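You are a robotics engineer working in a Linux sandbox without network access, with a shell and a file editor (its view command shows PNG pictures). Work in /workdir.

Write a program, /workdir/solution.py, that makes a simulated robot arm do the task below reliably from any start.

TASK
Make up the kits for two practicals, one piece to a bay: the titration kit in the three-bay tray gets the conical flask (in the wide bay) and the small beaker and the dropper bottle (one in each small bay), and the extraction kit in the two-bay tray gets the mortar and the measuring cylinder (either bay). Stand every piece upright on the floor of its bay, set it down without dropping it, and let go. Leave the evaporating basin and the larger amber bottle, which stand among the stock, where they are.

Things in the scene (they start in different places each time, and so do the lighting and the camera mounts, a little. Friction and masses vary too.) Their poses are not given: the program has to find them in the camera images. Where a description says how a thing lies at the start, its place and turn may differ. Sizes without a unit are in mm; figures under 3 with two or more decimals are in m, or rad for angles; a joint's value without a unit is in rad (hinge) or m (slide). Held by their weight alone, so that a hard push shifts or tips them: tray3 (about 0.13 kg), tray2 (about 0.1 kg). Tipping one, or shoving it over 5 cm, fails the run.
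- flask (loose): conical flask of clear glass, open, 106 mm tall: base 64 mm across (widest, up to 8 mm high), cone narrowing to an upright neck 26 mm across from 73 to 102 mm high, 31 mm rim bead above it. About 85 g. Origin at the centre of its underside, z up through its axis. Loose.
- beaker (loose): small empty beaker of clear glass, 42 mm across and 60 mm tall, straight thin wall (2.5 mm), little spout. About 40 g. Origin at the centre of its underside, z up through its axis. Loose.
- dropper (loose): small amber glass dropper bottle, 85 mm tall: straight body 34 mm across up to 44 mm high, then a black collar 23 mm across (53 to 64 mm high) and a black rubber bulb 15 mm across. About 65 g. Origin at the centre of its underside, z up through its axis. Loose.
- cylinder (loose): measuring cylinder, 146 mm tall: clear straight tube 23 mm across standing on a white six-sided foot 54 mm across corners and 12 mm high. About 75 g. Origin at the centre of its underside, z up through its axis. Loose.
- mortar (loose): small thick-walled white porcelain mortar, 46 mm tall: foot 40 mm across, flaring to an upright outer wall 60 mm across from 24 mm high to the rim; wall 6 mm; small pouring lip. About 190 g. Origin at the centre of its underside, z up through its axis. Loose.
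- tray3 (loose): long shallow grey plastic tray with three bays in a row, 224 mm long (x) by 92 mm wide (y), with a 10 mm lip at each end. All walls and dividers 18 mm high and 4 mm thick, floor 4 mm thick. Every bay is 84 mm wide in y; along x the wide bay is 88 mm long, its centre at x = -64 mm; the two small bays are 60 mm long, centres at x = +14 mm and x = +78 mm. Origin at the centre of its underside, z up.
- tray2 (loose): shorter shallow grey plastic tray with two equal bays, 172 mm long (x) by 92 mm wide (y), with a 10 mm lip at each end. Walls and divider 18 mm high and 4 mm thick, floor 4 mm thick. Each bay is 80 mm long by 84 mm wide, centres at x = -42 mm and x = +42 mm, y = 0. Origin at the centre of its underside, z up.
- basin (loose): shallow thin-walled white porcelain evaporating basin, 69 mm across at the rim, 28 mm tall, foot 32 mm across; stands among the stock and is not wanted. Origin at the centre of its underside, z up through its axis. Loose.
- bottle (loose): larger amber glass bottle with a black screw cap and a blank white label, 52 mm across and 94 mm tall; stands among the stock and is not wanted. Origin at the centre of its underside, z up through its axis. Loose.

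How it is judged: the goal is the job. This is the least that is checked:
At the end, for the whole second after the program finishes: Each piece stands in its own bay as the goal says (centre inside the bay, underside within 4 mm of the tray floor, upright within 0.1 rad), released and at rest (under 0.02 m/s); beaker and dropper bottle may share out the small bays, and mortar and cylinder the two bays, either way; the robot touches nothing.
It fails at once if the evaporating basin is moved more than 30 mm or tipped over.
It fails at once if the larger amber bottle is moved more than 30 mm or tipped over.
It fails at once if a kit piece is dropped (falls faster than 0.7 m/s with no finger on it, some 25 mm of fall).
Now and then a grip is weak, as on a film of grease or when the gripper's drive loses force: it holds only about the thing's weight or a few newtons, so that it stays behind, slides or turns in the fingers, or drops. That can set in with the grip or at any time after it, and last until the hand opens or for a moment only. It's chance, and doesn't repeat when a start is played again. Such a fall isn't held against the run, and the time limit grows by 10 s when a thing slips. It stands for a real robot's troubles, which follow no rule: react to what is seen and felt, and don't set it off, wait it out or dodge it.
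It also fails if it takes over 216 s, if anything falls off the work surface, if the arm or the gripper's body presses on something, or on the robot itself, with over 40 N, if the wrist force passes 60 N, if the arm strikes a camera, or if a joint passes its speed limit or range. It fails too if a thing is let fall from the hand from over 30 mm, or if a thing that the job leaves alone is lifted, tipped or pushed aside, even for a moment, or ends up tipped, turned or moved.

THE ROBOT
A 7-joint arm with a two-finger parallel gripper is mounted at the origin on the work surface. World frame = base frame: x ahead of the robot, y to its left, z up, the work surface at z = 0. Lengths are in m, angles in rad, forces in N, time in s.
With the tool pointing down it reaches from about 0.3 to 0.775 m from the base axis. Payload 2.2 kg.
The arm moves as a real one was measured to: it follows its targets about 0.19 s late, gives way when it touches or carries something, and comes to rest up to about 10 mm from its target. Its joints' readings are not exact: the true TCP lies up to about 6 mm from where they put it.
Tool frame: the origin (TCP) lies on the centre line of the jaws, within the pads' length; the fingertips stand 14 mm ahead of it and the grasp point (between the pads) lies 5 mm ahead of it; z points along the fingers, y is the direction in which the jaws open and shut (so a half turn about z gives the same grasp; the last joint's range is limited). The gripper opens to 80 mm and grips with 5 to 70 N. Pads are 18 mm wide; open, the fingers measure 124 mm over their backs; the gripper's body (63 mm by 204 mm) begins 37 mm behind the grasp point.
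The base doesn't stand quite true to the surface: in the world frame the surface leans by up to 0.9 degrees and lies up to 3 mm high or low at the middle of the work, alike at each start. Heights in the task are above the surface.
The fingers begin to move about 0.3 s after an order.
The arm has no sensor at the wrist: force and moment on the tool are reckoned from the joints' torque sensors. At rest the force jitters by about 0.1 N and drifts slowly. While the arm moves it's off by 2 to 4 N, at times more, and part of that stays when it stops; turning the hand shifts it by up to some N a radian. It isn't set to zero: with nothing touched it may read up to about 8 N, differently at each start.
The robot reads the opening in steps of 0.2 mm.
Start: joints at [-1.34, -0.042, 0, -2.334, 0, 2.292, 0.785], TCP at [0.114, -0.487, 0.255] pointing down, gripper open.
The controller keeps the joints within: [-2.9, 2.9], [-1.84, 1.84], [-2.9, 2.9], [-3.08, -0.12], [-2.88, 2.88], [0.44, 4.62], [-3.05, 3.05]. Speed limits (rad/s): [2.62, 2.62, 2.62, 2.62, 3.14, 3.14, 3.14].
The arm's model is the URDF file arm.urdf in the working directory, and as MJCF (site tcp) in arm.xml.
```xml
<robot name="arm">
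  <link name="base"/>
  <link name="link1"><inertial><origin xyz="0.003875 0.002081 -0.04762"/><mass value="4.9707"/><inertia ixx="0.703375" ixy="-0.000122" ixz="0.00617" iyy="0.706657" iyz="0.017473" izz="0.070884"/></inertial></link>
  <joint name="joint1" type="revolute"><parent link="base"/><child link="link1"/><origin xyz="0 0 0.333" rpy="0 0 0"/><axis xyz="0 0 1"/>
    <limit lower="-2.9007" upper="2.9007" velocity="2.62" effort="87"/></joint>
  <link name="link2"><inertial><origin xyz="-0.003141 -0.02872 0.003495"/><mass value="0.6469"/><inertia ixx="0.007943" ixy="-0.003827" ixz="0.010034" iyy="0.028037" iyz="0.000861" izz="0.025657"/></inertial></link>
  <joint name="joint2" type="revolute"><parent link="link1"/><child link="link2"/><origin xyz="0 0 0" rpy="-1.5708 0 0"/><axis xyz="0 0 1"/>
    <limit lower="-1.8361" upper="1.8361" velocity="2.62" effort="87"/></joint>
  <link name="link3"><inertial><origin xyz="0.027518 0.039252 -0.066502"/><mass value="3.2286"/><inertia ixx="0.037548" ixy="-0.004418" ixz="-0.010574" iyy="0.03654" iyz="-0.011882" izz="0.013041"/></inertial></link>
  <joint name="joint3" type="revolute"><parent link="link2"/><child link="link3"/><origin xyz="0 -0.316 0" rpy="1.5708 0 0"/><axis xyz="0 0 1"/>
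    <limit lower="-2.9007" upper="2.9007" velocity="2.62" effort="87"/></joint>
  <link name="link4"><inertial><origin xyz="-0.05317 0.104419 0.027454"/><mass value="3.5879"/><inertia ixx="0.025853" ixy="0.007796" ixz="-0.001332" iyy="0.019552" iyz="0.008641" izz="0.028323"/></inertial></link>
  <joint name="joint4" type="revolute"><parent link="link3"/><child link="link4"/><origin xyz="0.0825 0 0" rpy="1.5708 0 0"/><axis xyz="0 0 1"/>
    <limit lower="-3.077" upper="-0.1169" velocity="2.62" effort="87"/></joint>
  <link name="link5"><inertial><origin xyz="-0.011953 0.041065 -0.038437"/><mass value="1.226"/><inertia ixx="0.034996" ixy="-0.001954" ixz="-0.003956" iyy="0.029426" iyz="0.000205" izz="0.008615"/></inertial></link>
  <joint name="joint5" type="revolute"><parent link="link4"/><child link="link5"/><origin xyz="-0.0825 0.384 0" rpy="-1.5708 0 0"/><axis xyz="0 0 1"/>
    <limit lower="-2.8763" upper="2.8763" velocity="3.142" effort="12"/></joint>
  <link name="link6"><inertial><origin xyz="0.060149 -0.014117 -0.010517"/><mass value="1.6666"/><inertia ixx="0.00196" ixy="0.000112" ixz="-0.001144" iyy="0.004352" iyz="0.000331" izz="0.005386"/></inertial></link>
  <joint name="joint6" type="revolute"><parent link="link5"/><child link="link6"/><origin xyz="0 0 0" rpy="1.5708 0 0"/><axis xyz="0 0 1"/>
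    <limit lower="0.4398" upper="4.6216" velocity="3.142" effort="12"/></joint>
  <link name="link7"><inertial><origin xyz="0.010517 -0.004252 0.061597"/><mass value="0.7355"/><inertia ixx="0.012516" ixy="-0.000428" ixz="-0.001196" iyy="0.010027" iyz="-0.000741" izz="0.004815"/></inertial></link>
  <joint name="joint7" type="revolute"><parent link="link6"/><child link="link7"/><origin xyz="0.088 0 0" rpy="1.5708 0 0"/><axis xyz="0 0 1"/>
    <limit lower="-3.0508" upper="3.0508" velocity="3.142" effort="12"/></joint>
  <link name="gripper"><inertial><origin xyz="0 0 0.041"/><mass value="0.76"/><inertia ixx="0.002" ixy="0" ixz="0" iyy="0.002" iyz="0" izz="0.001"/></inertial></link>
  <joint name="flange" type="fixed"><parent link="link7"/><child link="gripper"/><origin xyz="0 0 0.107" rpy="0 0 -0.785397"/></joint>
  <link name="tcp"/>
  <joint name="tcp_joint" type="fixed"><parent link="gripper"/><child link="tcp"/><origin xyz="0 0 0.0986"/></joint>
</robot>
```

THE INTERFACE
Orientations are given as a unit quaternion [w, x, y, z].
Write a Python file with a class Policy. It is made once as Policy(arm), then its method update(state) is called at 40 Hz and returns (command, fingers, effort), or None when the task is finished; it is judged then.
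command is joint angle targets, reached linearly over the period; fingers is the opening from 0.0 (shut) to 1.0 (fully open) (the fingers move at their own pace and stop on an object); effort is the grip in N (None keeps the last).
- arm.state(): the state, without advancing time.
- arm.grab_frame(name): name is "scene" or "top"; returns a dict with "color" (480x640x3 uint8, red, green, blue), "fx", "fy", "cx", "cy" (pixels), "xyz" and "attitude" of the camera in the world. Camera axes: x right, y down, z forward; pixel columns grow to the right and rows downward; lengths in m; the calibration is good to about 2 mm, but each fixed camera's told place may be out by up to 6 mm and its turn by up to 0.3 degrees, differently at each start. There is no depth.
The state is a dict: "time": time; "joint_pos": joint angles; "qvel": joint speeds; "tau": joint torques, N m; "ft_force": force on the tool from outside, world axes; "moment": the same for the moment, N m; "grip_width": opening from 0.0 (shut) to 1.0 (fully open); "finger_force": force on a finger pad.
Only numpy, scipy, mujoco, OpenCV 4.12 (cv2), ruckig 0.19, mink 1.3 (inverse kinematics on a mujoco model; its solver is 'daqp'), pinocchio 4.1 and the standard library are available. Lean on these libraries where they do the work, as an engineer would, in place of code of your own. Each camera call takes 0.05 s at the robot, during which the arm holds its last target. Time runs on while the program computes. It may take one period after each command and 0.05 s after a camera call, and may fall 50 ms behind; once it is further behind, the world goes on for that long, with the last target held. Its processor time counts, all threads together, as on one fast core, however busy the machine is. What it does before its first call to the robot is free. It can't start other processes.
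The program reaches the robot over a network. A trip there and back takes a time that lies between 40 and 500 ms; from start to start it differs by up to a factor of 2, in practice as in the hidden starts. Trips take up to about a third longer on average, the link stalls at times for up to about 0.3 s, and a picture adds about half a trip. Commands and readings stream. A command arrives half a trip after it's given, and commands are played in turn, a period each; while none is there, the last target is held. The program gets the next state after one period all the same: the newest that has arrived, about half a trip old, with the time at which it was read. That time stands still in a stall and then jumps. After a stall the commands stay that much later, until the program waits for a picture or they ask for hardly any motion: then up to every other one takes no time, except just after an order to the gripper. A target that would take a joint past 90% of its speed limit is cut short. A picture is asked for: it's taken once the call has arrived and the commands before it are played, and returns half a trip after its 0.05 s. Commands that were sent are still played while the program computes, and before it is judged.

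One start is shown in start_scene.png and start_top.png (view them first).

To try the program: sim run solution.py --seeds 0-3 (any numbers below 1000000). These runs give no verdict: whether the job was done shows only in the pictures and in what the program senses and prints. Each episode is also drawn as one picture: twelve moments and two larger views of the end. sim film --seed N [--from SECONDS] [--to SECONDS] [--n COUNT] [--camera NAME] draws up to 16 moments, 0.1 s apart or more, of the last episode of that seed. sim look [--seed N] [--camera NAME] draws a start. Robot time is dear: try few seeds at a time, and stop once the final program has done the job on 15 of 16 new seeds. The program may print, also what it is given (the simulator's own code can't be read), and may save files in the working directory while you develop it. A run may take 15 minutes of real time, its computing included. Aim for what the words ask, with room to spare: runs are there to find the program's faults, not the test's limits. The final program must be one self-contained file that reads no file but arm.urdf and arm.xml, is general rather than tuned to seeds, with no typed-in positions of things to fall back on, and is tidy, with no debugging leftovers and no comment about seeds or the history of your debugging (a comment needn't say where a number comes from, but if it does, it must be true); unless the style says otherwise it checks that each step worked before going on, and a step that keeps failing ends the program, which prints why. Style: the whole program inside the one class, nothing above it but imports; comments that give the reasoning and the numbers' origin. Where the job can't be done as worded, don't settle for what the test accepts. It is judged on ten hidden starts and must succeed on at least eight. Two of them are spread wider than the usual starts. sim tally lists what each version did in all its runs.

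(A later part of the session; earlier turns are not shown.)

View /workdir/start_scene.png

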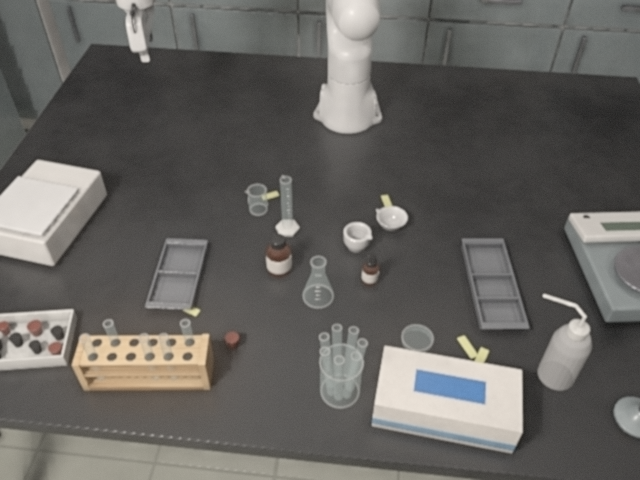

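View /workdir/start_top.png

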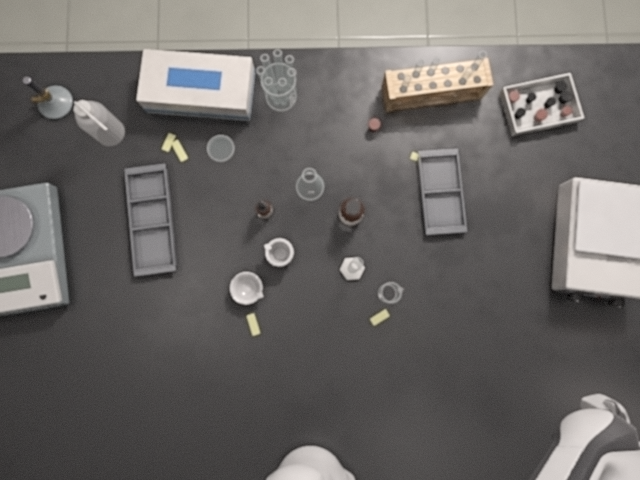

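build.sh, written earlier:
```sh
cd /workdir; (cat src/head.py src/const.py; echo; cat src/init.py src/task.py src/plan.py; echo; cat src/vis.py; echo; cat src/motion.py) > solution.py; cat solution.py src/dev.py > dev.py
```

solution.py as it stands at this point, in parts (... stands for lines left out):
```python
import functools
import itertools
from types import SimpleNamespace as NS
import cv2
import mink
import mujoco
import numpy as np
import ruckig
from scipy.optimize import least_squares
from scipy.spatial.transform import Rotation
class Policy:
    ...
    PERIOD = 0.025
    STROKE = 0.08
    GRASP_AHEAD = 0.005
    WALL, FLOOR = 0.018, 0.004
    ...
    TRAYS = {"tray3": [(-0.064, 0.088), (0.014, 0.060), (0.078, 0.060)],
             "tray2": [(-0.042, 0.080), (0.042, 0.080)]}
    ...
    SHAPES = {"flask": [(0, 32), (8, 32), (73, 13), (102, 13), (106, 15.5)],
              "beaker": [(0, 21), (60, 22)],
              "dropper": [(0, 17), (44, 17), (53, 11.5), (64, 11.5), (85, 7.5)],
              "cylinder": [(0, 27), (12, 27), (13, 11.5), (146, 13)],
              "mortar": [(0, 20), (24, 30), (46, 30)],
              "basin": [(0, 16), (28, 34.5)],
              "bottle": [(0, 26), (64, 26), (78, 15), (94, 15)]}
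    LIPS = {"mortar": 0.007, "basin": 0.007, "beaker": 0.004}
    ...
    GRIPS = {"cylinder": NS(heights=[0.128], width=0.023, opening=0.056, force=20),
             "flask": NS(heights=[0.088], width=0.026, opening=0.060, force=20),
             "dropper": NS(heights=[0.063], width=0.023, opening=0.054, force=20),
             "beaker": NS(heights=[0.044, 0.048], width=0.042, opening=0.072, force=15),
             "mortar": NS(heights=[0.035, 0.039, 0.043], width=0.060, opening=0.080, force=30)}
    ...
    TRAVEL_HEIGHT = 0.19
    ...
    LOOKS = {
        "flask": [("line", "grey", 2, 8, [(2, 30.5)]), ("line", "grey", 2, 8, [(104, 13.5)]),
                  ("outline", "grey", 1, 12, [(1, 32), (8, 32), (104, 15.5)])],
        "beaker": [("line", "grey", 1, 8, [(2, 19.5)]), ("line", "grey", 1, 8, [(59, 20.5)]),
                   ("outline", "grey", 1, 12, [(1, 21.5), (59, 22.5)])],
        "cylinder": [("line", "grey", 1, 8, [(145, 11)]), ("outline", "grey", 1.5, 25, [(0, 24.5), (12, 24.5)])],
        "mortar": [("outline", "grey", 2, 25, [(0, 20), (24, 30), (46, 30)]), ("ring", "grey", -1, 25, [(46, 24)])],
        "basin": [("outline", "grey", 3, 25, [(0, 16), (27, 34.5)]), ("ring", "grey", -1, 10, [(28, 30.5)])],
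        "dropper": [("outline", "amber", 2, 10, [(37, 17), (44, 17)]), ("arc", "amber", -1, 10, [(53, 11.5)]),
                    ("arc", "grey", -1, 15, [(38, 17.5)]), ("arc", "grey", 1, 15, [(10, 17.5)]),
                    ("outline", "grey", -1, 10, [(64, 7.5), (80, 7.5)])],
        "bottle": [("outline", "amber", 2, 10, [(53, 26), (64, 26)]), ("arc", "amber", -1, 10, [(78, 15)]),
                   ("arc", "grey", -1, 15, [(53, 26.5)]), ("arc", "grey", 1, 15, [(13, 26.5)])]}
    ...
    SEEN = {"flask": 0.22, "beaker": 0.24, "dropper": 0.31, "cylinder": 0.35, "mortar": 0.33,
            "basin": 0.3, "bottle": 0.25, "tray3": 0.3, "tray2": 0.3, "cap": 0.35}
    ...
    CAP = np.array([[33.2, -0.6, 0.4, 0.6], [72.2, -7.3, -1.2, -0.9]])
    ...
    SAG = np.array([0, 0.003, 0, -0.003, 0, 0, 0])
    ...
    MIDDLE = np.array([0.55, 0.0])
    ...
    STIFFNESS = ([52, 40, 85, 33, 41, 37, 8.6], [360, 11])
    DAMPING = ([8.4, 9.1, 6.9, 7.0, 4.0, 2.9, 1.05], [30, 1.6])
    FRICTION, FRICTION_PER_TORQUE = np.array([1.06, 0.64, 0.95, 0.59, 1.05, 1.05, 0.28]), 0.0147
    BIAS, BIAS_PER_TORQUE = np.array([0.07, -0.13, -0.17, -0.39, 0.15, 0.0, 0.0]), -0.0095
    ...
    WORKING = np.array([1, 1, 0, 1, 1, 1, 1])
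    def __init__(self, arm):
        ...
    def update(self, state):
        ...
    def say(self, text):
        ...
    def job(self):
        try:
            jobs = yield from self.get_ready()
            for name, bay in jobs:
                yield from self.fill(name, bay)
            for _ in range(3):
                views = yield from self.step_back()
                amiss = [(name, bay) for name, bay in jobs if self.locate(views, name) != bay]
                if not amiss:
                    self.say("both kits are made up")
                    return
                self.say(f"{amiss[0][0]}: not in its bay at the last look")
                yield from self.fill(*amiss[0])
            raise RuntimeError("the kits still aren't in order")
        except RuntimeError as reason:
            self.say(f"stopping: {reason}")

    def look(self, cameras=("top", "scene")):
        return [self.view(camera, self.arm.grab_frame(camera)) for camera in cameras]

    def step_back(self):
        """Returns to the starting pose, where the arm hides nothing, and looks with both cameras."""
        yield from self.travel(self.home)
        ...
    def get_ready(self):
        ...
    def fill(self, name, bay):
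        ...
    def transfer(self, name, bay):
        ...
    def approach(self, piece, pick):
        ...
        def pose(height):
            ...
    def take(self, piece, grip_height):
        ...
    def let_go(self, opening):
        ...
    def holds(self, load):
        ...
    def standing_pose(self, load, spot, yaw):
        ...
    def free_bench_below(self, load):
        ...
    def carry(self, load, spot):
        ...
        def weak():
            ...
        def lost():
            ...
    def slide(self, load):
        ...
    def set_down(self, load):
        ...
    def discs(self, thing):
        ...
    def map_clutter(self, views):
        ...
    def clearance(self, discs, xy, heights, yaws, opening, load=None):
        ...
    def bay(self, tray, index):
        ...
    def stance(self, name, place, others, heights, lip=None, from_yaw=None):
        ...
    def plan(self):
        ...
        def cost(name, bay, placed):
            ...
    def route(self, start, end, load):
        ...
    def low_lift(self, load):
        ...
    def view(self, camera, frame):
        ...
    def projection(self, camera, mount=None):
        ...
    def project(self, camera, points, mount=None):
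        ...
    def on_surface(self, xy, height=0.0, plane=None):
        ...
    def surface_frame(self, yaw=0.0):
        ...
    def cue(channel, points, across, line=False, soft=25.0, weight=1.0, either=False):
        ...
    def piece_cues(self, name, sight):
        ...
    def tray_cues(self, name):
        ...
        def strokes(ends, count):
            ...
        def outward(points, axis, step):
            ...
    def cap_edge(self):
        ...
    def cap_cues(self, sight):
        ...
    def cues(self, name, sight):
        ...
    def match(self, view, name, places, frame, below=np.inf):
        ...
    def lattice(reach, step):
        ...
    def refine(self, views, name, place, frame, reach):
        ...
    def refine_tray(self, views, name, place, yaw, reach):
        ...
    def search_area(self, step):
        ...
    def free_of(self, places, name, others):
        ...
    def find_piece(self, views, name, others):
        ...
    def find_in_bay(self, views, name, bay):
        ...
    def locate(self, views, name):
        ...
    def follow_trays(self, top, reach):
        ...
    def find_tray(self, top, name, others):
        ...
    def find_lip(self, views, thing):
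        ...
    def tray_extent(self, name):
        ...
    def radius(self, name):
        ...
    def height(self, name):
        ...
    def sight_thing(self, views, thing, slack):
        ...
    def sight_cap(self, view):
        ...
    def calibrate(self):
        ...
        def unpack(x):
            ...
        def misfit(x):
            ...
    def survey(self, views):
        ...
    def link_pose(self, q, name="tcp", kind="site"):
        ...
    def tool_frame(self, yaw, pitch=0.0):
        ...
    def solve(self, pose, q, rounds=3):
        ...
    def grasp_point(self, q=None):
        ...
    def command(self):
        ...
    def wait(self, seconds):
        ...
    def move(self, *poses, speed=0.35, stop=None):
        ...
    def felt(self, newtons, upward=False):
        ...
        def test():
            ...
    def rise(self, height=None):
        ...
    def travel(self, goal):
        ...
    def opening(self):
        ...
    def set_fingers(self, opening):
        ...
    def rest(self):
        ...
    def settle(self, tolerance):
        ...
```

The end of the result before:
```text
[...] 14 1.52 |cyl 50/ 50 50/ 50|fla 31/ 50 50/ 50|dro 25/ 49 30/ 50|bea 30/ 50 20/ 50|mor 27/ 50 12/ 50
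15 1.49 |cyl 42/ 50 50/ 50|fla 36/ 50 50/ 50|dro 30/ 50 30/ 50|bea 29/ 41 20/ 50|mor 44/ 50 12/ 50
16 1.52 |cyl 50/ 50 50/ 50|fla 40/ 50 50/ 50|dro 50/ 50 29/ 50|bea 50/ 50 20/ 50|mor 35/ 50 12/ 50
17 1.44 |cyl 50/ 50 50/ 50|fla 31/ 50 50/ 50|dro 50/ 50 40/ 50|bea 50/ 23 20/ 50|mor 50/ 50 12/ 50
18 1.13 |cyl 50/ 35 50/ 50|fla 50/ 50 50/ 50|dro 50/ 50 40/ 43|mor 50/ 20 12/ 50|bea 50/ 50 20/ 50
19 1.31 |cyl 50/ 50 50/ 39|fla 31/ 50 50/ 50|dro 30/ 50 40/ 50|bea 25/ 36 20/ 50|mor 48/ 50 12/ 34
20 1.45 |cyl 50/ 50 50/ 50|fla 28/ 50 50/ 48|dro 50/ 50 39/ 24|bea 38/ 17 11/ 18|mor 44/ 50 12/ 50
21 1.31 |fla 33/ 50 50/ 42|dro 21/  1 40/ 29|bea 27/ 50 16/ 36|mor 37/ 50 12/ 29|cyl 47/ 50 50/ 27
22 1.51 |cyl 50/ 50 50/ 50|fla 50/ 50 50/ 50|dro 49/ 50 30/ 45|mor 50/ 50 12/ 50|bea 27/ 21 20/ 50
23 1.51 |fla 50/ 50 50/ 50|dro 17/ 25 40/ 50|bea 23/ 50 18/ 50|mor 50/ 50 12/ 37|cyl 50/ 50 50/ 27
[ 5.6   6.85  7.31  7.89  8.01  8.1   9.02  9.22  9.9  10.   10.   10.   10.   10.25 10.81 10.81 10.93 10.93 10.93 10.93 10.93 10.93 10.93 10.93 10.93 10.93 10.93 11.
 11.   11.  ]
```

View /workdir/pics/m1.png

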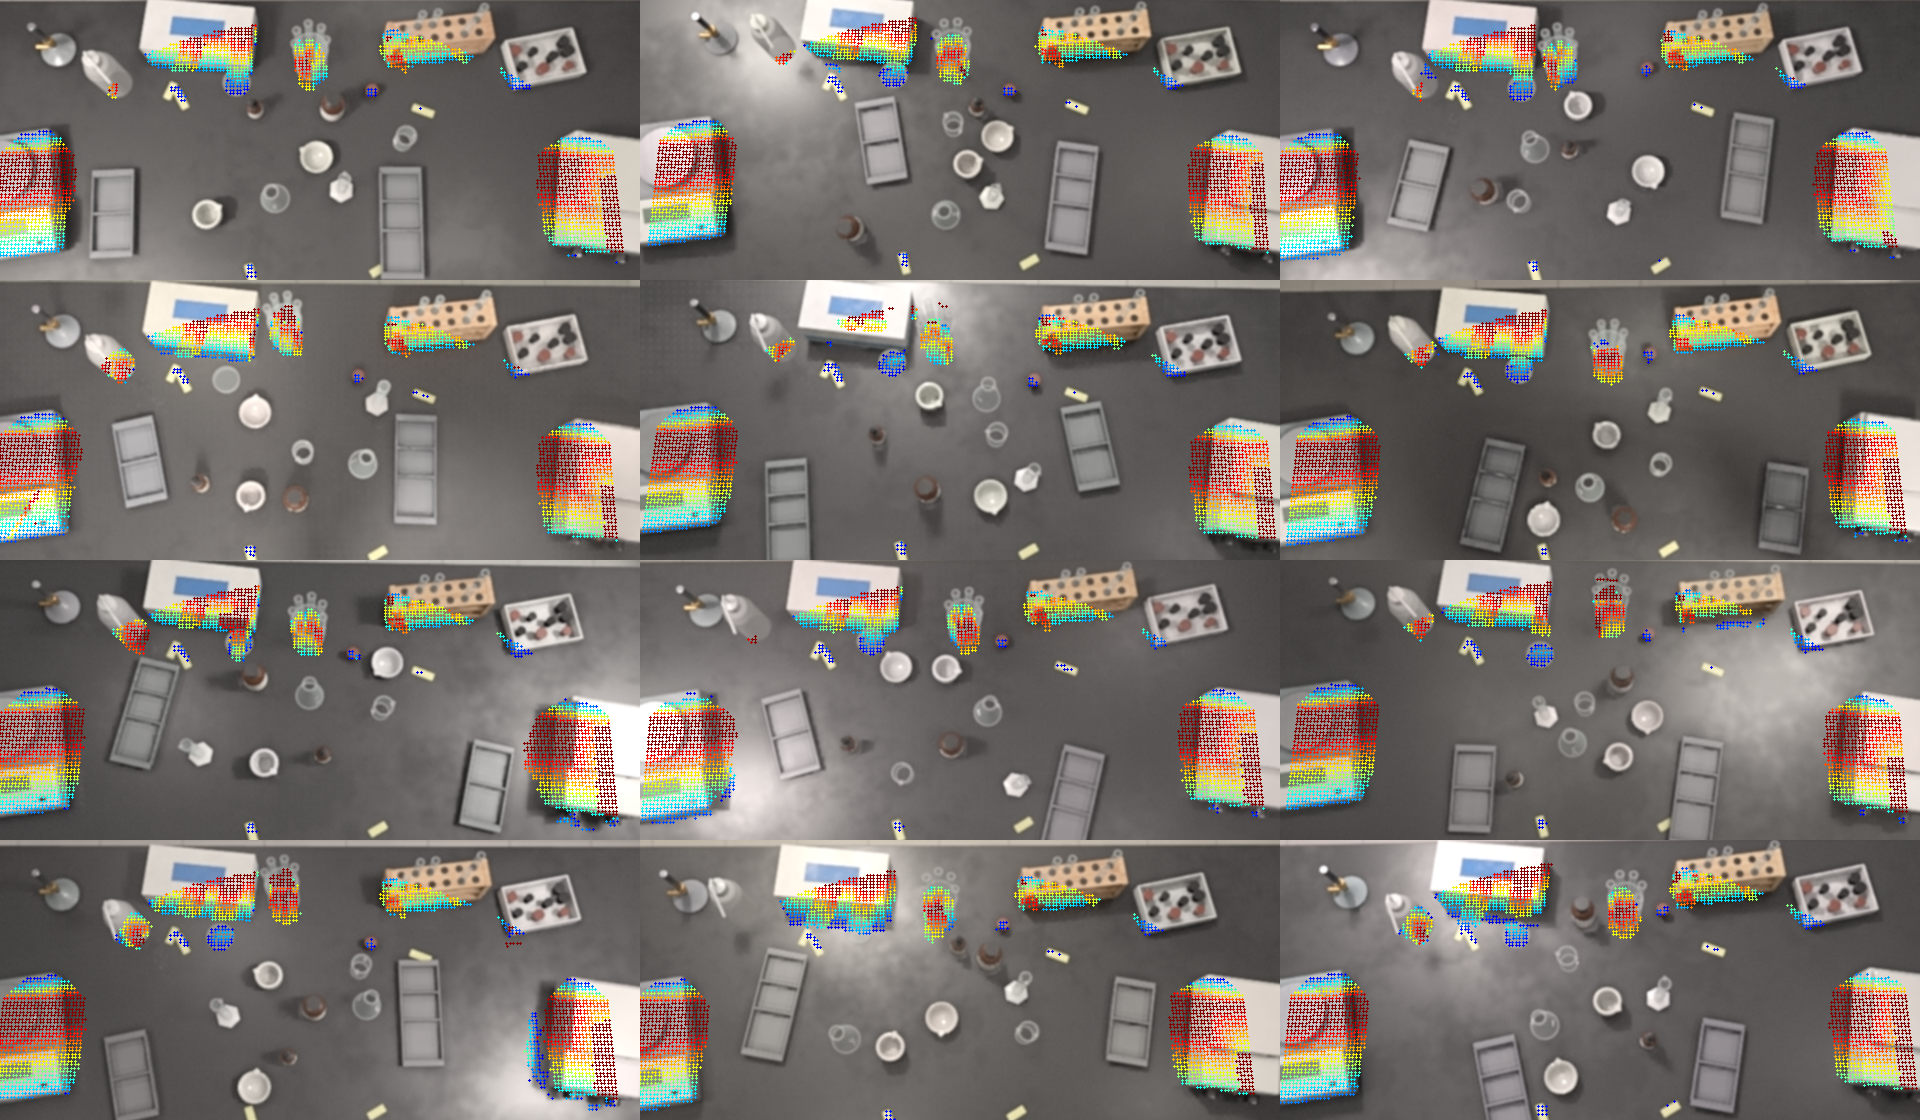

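```bash
cd /workdir; python - <<'E'
s=open('src/task.py').read()
s=s.replace('''                    self.say("both kits are made up")
''','''                    self.say("both kits are made up; " + ", ".join(self.shift(views, name)
                                                                   for name in ("basin", "bottle")))
''')
s=s.replace('''    def look(self''','''    def shift(self, views, name):
        """Tells how a thing that was to be left alone stands now."""
        was = self.things[name].place
        place, score = self.refine(views, name, was, self.surface_frame(), 0.03)
        if score < self.SEEN[name]:
            return f"the {name} is no longer seen where it stood"
        return f"the {name} is seen {np.linalg.norm(place - was) * 1000:.1f} mm from where it stood"

    def look(self''')
open('src/task.py','w').write(s)
E
sh build.sh; awk 'length>120{print FILENAME": "FNR}' solution.py; wc -l solution.py; sed -n '/    def __init__/,/# -* the job/p; /# -* obstacles/,/# -* cameras/p' solution.py
```

```bash
cd /workdir; sed -n '/# -* kinematics/,$p' solution.py
```

```text
solution.py: 539
1037 solution.py
    def __init__(self, arm):
        # Processor time counts for all threads together, so more of them would gain nothing.
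        cv2.setNumThreads(1)
        self.arm = arm
        self.model = mujoco.MjModel.from_xml_path("arm.xml")
        self.robot = mink.Configuration(self.model)
        self.reach = mink.FrameTask("tcp", "site", position_cost=1.0, orientation_cost=0.5)
        self.posture = mink.PostureTask(self.model, cost=[0, 0, 0.1, 0, 0, 0, 0])
        self.limits = [mink.ConfigurationLimit(self.model)]

        # What calibration refines: each camera's shift and turn, the surface's height and two slopes,
        # and the joints' offsets from their readings.
        self.lens, self.mount = {}, {"top": np.zeros(6), "scene": np.zeros(6)}
        self.plane, self.offset = np.zeros(3), self.SAG
        self.things, self.sightings, self.cap_sightings, self.clutter = {}, {}, [], np.zeros((0, 4))

        self.state = arm.state()
        self.wanted = self.state["joint_pos"] + self.offset
        self.recent, self.sent = (self.wanted, self.wanted), self.state["joint_pos"]
        self.trim, self.heading = np.zeros((2, 7))
        point, frame = self.grasp_point()
        self.pose = self.home = np.r_[point, np.arctan2(frame[1, 0], frame[0, 0]), 0]
        self.fingers, self.force, self.trip = 1.0, 20.0, 0.5
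        self.script = self.job()

    def update(self, state):
        self.state = state
        try:
            next(self.script)
        except StopIteration:
            return None
        return self.command(), self.fingers, self.force

    def say(self, text):
        print(f"{self.state['time']:6.1f} s  {text}")

    # ------------------------------------------------------------------ the job
    # ------------------------------------------------------------------ obstacles
    # An obstacle is an upright disc, (x, y, radius, top); a thing is a stack or a row of them.

    def discs(self, thing):
        if thing.name in self.TRAYS:
            bays = self.TRAYS[thing.name]
            length = self.tray_extent(thing.name)[0]
            across = [x + size / 2 + 0.002 for x, size in bays] + [length, -length, 0.012 - length]
            walls = [(x, y) for x in np.linspace(-length, length, 21) for y in (-0.044, 0.044)]
            walls += [(x, y) for x in across for y in np.linspace(-0.033, 0.033, 7)]
            xy = thing.place[:2] + walls @ self.surface_frame(thing.yaw)[:2, :2].T
            return np.c_[xy, np.tile([0.003, self.WALL], (len(xy), 1))]
        rise = thing.place[2] - self.on_surface(thing.place)[2]
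        z, r = np.array(self.SHAPES[thing.name], float).T / 1000
        tops = np.union1d(z[1:], np.arange(0.01, z[-1], 0.015))
        stack = np.c_[np.tile(thing.place[:2], (len(tops), 1)), np.interp(tops, z, r), tops + rise]
        lip = self.LIPS.get(thing.name, 0.0)
        if thing.lip is None:
            return stack + [0, 0, lip, 0]
        return np.r_[stack, [[*thing.place[:2] + r[-1] * np.array([np.cos(thing.lip), np.sin(thing.lip)]),
                              lip, z[-1] + rise]]]

    def map_clutter(self, views):
        """Heights of whatever else stands around: columns that neither camera sees through to the bench."""
        cells = self.MIDDLE + self.lattice(0.7, 0.008)
        cells = cells[(cells[:, 0] > 0.2) & (np.linalg.norm(cells, axis=1) < 0.92)]
        for name in self.SHAPES:
            # Right beside a piece, its shadow or reflection would pass for clutter.
            cells = cells[np.linalg.norm(cells - self.things[name].place[:2], axis=1) > self.radius(name) + 0.02]
        heights = np.arange(0.005, 0.2, 0.01)
        voxels = self.on_surface(cells)[:, None] + np.outer(heights, [0, 0, 1])
        filled = np.ones(voxels.shape[:2], bool)
        for view in views:
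            # The bench is the largest region without edges; all that edges fence off from it is a thing.
            edges = cv2.Canny(view.color, 20, 50, L2gradient=True)
            edges = cv2.morphologyEx(edges, cv2.MORPH_CLOSE, np.ones((5, 5)))
            _, regions, stats, _ = cv2.connectedComponentsWithStats(np.uint8(edges == 0), connectivity=4)
            mask = np.uint8(regions != 1 + stats[1:, cv2.CC_STAT_AREA].argmax())
            if view.camera == "top":
                # From above, what is darker than the bench is shadow.
                mask[view.grey < 0.95 * np.median(view.grey[mask == 0])] = 0
            for thing in self.things.values():
                x, y, radius, top = self.discs(thing).T[..., None]
                angle = np.linspace(0, 2 * np.pi, 12, endpoint=False)
                ring = np.stack([x + (radius + 0.006) * np.cos(angle), y + (radius + 0.006) * np.sin(angle)], -1)
                hull = np.concatenate([self.on_surface(ring, top), self.on_surface(ring)]).reshape(-1, 3)
                cv2.fillConvexPoly(mask, cv2.convexHull(np.int32(self.project(view.camera, hull).round())), 0)
            mask = cv2.morphologyEx(mask, cv2.MORPH_OPEN, np.ones((4, 4)))
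            pixels = self.project(view.camera, voxels).astype(np.float32)
            filled &= cv2.remap(mask, pixels, None, cv2.INTER_NEAREST, borderMode=cv2.BORDER_REPLICATE) > 0
        # Glass shows only in patches, so a column need be no more than half filled.
        filled &= np.cumsum(filled, axis=1) >= 0.5 * np.arange(1, len(heights) + 1)
        tops = (filled * (heights + 0.005)).max(axis=1)
        # Tall things, such as test tubes in a jar, may lean out beyond their footprint.
        return np.c_[cells, 0.005 + 0.06 * tops, tops][tops > 0.015]

    def clearance(self, discs, xy, heights, yaws, opening, load=None):
        """Least gap between the discs and the hand, for each pose of the grasp point. The hand is a
        stack of boxes (half thickness, half length, underside); `load` is a piece hanging from it."""
        xy, heights, yaws = np.broadcast_arrays(xy, np.asarray(heights)[..., None], np.asarray(yaws)[..., None])
        heights, yaws = heights[..., :1], yaws[..., :1]
        # Only discs within the hand's sweep matter.
        corner, far = xy.reshape(-1, 2).min(axis=0) - 0.16, xy.reshape(-1, 2).max(axis=0) + 0.16
        discs = discs[np.all((discs[:, :2] > corner) & (discs[:, :2] < far), axis=1)]
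        dx, dy = discs[:, 0] - xy[..., :1], discs[:, 1] - xy[..., 1:]
        sideways = np.abs(dx * np.cos(yaws) + dy * np.sin(yaws))
        lengthways = np.abs(dy * np.cos(yaws) - dx * np.sin(yaws))
        # Fingertips, finger backs, body and wrist, from the task's figures and the pictures.
        boxes = ((0.010, opening / 2 + 0.015, -0.009), (0.012, opening / 2 + 0.022, 0.008),
                 (0.032, 0.102, 0.037), (0.048, 0.048, 0.095))
        gaps = [(np.hypot(np.maximum(sideways - thick, 0), np.maximum(lengthways - long, 0)), under)
                for thick, long, under in boxes]
        if load:
            gaps.append((np.hypot(dx, dy) - self.radius(load.name) - self.LIPS.get(load.name, 0), -load.grip_height))
        return np.min([np.maximum(gap - discs[:, 2], heights + under - discs[:, 3]).min(axis=-1, initial=0.05)
                       for gap, under in gaps], axis=0)

    # ------------------------------------------------------------------ planning

    def bay(self, tray, index):
        """The middle of a bay's floor."""
        tray_frame = self.surface_frame(self.things[tray].yaw)
        return self.things[tray].place + tray_frame @ [self.TRAYS[tray][index][0], 0, self.FLOOR]

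    def stance(self, name, place, others, heights, lip=None, from_yaw=None):
        """The yaw and grip height that leave the open hand most room round a piece at `place`."""
        bearing = np.arctan2(place[1], place[0])
        # Within 2 rad of the bearing the last joint stays 0.25 rad inside its range.
        yaws, grips = (grid.ravel() for grid in np.meshgrid(bearing + np.arange(-2.0, 2.01, 0.08), heights))
        pose = (place[:2], grips + place[2] - self.on_surface(place)[2], yaws, self.GRIPS[name].opening)
        gaps = np.array([self.clearance(self.discs(other), *pose) for other in others if other.name != name])
        cost = np.exp(-gaps / 0.005).sum(axis=0) + 5 * (gaps.min(axis=0) < 0.004)
        # The clutter map mostly errs on the large side, so it never outweighs touching a measured thing.
        # It can miss glass and thin spouts, though, and those stand round the edge of the arm's reach.
        cost += 0.6 * np.exp(-np.maximum(self.clearance(self.clutter, *pose), -0.012) / 0.008)
        cost += 2 * np.maximum(np.linalg.norm(place[:2]) + 0.102 * np.abs(np.sin(yaws - bearing)) - 0.70, 0)
        # Other things being equal: jaws across the scene camera's view, the usual height, little turning.
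        cost += 0.03 * np.sin(yaws) ** 2 + 10 * (grips - heights[0])
        cost += 0.005 * np.abs(yaws - (bearing if from_yaw is None else from_yaw))
        if lip is not None:
            # Half a pad and half a lip span some 35 degrees of the rim; 40 keeps them apart.
            cost += 1.0 * (np.abs(np.sin(lip - yaws)) > np.cos(np.radians(40)))
        best = cost.argmin()
        return NS(yaw=yaws[best], grip_height=grips[best], cost=cost[best], gap=gaps[:, best].min())

    def plan(self):
        """The order and the bays that leave the hand most room overall. Tallest first is the default: a
        short piece is held low, where the hand's body would sweep through its taller neighbours."""
        @functools.cache
        def cost(name, bay, placed):
            things = {**self.things, **{other: NS(name=other, place=self.bay(*at), lip=None) for other, at in placed}}
            pick = self.stance(name, things[name].place, things.values(), self.GRIPS[name].heights, things[name].lip)
            put = self.stance(name, self.bay(*bay), things.values(), [pick.grip_height])
            return pick.cost + put.cost

        plans = []
        for small, large in itertools.product(((1, 2), (2, 1)), ((0, 1), (1, 0))):
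            bays = {"flask": ("tray3", 0), "beaker": ("tray3", small[0]), "dropper": ("tray3", small[1]),
                    "mortar": ("tray2", large[0]), "cylinder": ("tray2", large[1])}
            for order in (("cylinder", "flask", "dropper", "beaker", "mortar"),
                          ("flask", "dropper", "beaker", "mortar", "cylinder"),
                          ("cylinder", "flask", "dropper", "mortar", "beaker")):
                jobs = [(name, bays[name]) for name in order]
                total = sum(cost(*job, frozenset(jobs[:done])) for done, job in enumerate(jobs))
                plans.append((total + 0.05 * (order[0] != "cylinder"), jobs))
        return min(plans)[1]

    def route(self, start, end, load):
        """A low, clear curve for a carried piece between two poses: glass that slips from low down stays
        whole and standing. It goes over its neighbours only when there's no way round them."""
        u = np.linspace(0, 1, 36)[:, None]
        chord = end[:2] - start[:2]
        bends = [start[:2] + along * chord + aside * np.array([-chord[1], chord[0]]) / (np.linalg.norm(chord) + 1e-9)
                 for along in (0.0, 0.5, 1.0) for aside in np.arange(-6, 7) * 0.05]
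        curves = (1 - u) ** 2 * start[:2] + 2 * u * (1 - u) * np.array(bends)[:, None] + u ** 2 * end[:2]
        radii = np.linalg.norm(curves, axis=2)
        curves = curves[(radii.min(axis=1) >= min(0.34, radii[0, 0], radii[0, -1]) - 1e-6)
                        & (radii.max(axis=1) <= max(0.74, radii[0, 0], radii[0, -1]) + 1e-6)]
        if not len(curves):
            curves = ((1 - u) * start[:2] + u * end[:2])[None]
        yaws = ((1 - u) * start[3] + u * end[3])[:, 0]
        lengths = np.linalg.norm(np.diff(curves, axis=1), axis=2).sum(axis=1)
        known = np.concatenate([self.discs(thing) for thing in self.things.values() if thing.name != load.name])
        options = []
        # Lifts that clear in turn the trays, the low pieces, all but the cylinder, and everything.
        for lift in (self.low_lift(load), 0.075, 0.125, 0.17):
            pose = (lift + load.grip_height, yaws, self.GRIPS[load.name].width, load)
            gaps = np.array([np.minimum(self.clearance(known, curve, *pose),
                                        np.maximum(self.clearance(self.clutter, curve, *pose), 0) + 0.008)
                             for curve in curves])
            # A gap of 10 mm, which covers the errors of sight and motion, costs as much as 0.13 m more lift.
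            cost = lengths + 12 * lift + 20 * np.exp(-gaps.min(axis=1) / 0.004) + 2 * np.exp(-gaps / 0.01).mean(axis=1)
            options.append((cost.min(), np.c_[self.on_surface(curves[cost.argmin()], pose[0]), yaws, 0 * yaws]))
            if gaps[cost.argmin()].min() > 0.018:
                break
        return min(options, key=lambda option: option[0])[1]

    def low_lift(self, load):
        """High enough that a piece which has slid right to the fingertips still clears a tray's wall."""
        return self.height(load.name) - load.grip_height + 0.009 + self.WALL + 0.003

    # ------------------------------------------------------------------ cameras
```

```text
    # ------------------------------------------------------------------ kinematics and servo

    def link_pose(self, q, name="tcp", kind="site"):
        self.robot.update(q)
        pose = self.robot.get_transform_frame_to_world(name, kind)
        return pose.translation().copy(), pose.rotation().as_matrix()

    def tool_frame(self, yaw, pitch=0.0):
        """Fingers square to the surface (or pitched about the jaw axis); the jaws open square to `yaw`."""
        return self.surface_frame(yaw) @ Rotation.from_euler("y", np.pi - pitch).as_matrix() @ np.diag([-1, -1, 1])

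    def solve(self, pose, q, rounds=3):
        """Joint angles for a pose (x, y, z, yaw, pitch) of the grasp point, starting from q."""
        frame = self.tool_frame(*pose[3:])
        tcp = pose[:3] - frame[:, 2] * self.GRASP_AHEAD
        self.reach.set_target(mink.SE3.from_rotation_and_translation(mink.SO3.from_matrix(frame), tcp))
        self.robot.update(q)
        for _ in range(rounds):
            self.posture.set_target(self.robot.q * self.WORKING)
            speed = mink.solve_ik(self.robot, [self.reach, self.posture], 1.0, "daqp", 1e-4, limits=self.limits)
            self.robot.integrate_inplace(speed, 1.0)
        return self.robot.q.copy()

    def grasp_point(self, q=None):
        """Where the joint readings put the grasp point, and the tool's frame."""
        tcp, frame = self.link_pose(self.state["joint_pos"] + self.offset if q is None else q)
        return tcp + frame[:, 2] * self.GRASP_AHEAD, frame

    def command(self):
        """The wanted angles, trimmed, and led by as much as the servo's spring must be stretched to
        supply the torque for inertia, damping and friction. That takes out most of the lag, and with it
        the straying from a path. Friction acts against the way each joint last had to go."""
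        # Lightly smoothed and one period back, so that central differences give speed and acceleration.
        before, target = self.recent
        after = target + 0.4 * (self.wanted + self.trim - target)
        self.recent = target, after
        velocity = (after - before) / (2 * self.PERIOD)
        acceleration = (after - 2 * target + before) / self.PERIOD ** 2
        self.heading = np.clip(self.heading + (after - target) / 0.001, -1, 1)
        self.robot.update(target)
        jacobian = self.robot.get_frame_jacobian("tcp", "site")
        stiffness, damping = (np.diag(joints) + jacobian.T @ np.diag(np.repeat(tool, 3)) @ jacobian
                              for joints, tool in (self.STIFFNESS, self.DAMPING))
        borne = self.state["tau"]
        # A little short of the whole friction, so that a joint at rest stays stuck rather than creeps.
        friction = 0.95 * (self.FRICTION + self.FRICTION_PER_TORQUE * np.abs(borne)) * self.heading * self.WORKING
        torque = (self.robot.get_inertia_matrix() @ acceleration + damping @ velocity + friction
                  + self.BIAS + self.BIAS_PER_TORQUE * borne)
        self.sent = self.sent + 0.6 * (target - self.offset + np.linalg.solve(stiffness, torque) - self.sent)
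        return np.clip(self.sent, *self.model.jnt_range.T + [[0.02], [-0.02]])

    # ------------------------------------------------------------------ motions (generators, a period a step)

    def wait(self, seconds):
        for _ in range(round(seconds / self.PERIOD)):
            yield

    def move(self, *poses, speed=0.35, stop=None):
        """Follows a smooth run of poses from rest to rest. Returns True if `stop()` cut it short."""
        knots = np.array([self.pose, *poses])
        # A radian of turn counts as 0.2 m, which holds the wrist near half its speed limit.
        along = np.r_[0, np.cumsum(np.linalg.norm(np.diff(knots, axis=0) * [1, 1, 1, 0.2, 0.3], axis=1) + 1e-6)]
        order, timing = ruckig.InputParameter(1), ruckig.OutputParameter(1)
        order.target_position = [along[-1]]
        order.max_velocity, order.max_acceleration, order.max_jerk = [speed], [0.6], [3.0]
        generator, result, stopped = ruckig.Ruckig(1, self.PERIOD), ruckig.Result.Working, False
        while result == ruckig.Result.Working:
            result = generator.update(order, timing)
            timing.pass_to_input(order)
            before = self.pose
            self.pose = np.array([np.interp(timing.new_position[0], along, column) for column in knots.T])
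            self.wanted = self.solve(self.pose, self.wanted)
            # A trim suits only the place where it was found, so it fades over some 0.1 m of level travel.
            self.trim = self.trim * (1 - np.linalg.norm(self.pose[:2] - before[:2]) / 0.1)
            yield
            if stop and not stopped and stop():
                stopped, order.control_interface = True, ruckig.ControlInterface.Velocity
                order.max_acceleration, order.max_jerk = [0.9], [6.0]
        return stopped

    def felt(self, newtons, upward=False):
        """A test for contact: the force departs from its level of half a second before. The reading's
        own error wanders too much for a fixed zero, whereas a contact sets in at once."""
        history = [self.state["ft_force"]] * 24

        def test():
            history.append(self.state["ft_force"])
            change = np.median(history[-3:], axis=0) - np.median(history[-27:-12], axis=0)
            return (change[2] if upward else np.linalg.norm(change)) > newtons
        return test

    def rise(self, height=None):
        """Straight up, to the travelling height unless told otherwise."""
        pose = self.pose.copy()
        pose[2] = max(pose[2], self.on_surface(pose, height or self.TRAVEL_HEIGHT)[2])
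        yield from self.move(pose)

    def travel(self, goal):
        """Takes the empty hand up over everything and across, keeping off the arm's own base."""
        yield from self.rise()
        u = np.linspace(0, 1, 60)[:, None]
        path = (1 - u) * self.pose + u * goal
        nearest = np.linalg.norm(path[:, :2], axis=1).min()
        path[:, :2] *= 1 + 4 * u * (1 - u) * max(0.37 / nearest - 1, 0)
        if (yield from self.move(*path[1:], stop=self.felt(15))):
            yield from self.rise(self.TRAVEL_HEIGHT + 0.08)
            if (yield from self.move(np.r_[goal[:2], self.pose[2], goal[3:]], speed=0.2, stop=self.felt(15))):
                raise RuntimeError("the hand keeps meeting something on its way")

    def opening(self):
        return self.state["grip_width"] * self.STROKE

    def set_fingers(self, opening):
        """Moves the fingers and waits until they have arrived or press on something."""
        self.fingers = opening / self.STROKE
        widths = []
        for _ in range(round(3.0 / self.PERIOD)):
            yield
            widths.append(self.opening())
            pressing = opening == 0 and self.state["finger_force"] > 1 and np.ptp(widths[-6:]) < 0.0003
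            if abs(self.opening() - opening) < 0.002 or pressing:
                return

    def rest(self):
        """Waits until the readings, which come a network trip late, show the arm standing still."""
        yield from self.wait(self.trip + 0.1)
        still, read_at = 0, self.state["time"]
        for _ in range(round(2.0 / self.PERIOD)):
            yield
            if self.state["time"] > read_at:
                near = np.linalg.norm(self.grasp_point()[0] - self.pose[:3]) < 0.025
                still = still + 1 if near and np.abs(self.state["qvel"]).max() < 0.008 else 0
                read_at = self.state["time"]
            if still >= 3:
                return

    def settle(self, tolerance):
        """Trims away what friction and load leave between the wanted and the read pose, and returns
        what remains. Height counts for less, as there's more to spare."""
        for tries_left in (2, 1, 0):
            yield from self.rest()
            (goal, goal_frame), (point, frame) = self.grasp_point(self.wanted), self.grasp_point()
            miss = np.linalg.norm((goal - point) * [1, 1, 0.6])
            if miss < tolerance or not tries_left:
                return miss
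            twist = np.r_[(goal - point) @ frame, Rotation.from_matrix(frame.T @ goal_frame).as_rotvec()]
            jacobian = self.robot.get_frame_jacobian("tcp", "site") * self.WORKING
            step = np.clip(np.linalg.lstsq(jacobian, twist, rcond=0.02)[0], -0.02, 0.02)
            # A joint that has to go back needs only its friction lead reversed; one that fell short needs
            # a trim. Both are spread over 0.4 s, about one swing of the arm, so that it doesn't ring.
            back = (step * self.heading < 0.5 * np.abs(step)) & (np.abs(step) > 0.0007)
            turn, trim = back * (np.sign(step) - self.heading), ~back * (step * self.heading > 0) * step
            for _ in range(16):
                self.heading, self.trim = self.heading + turn / 16, self.trim + trim / 16
                yield
```

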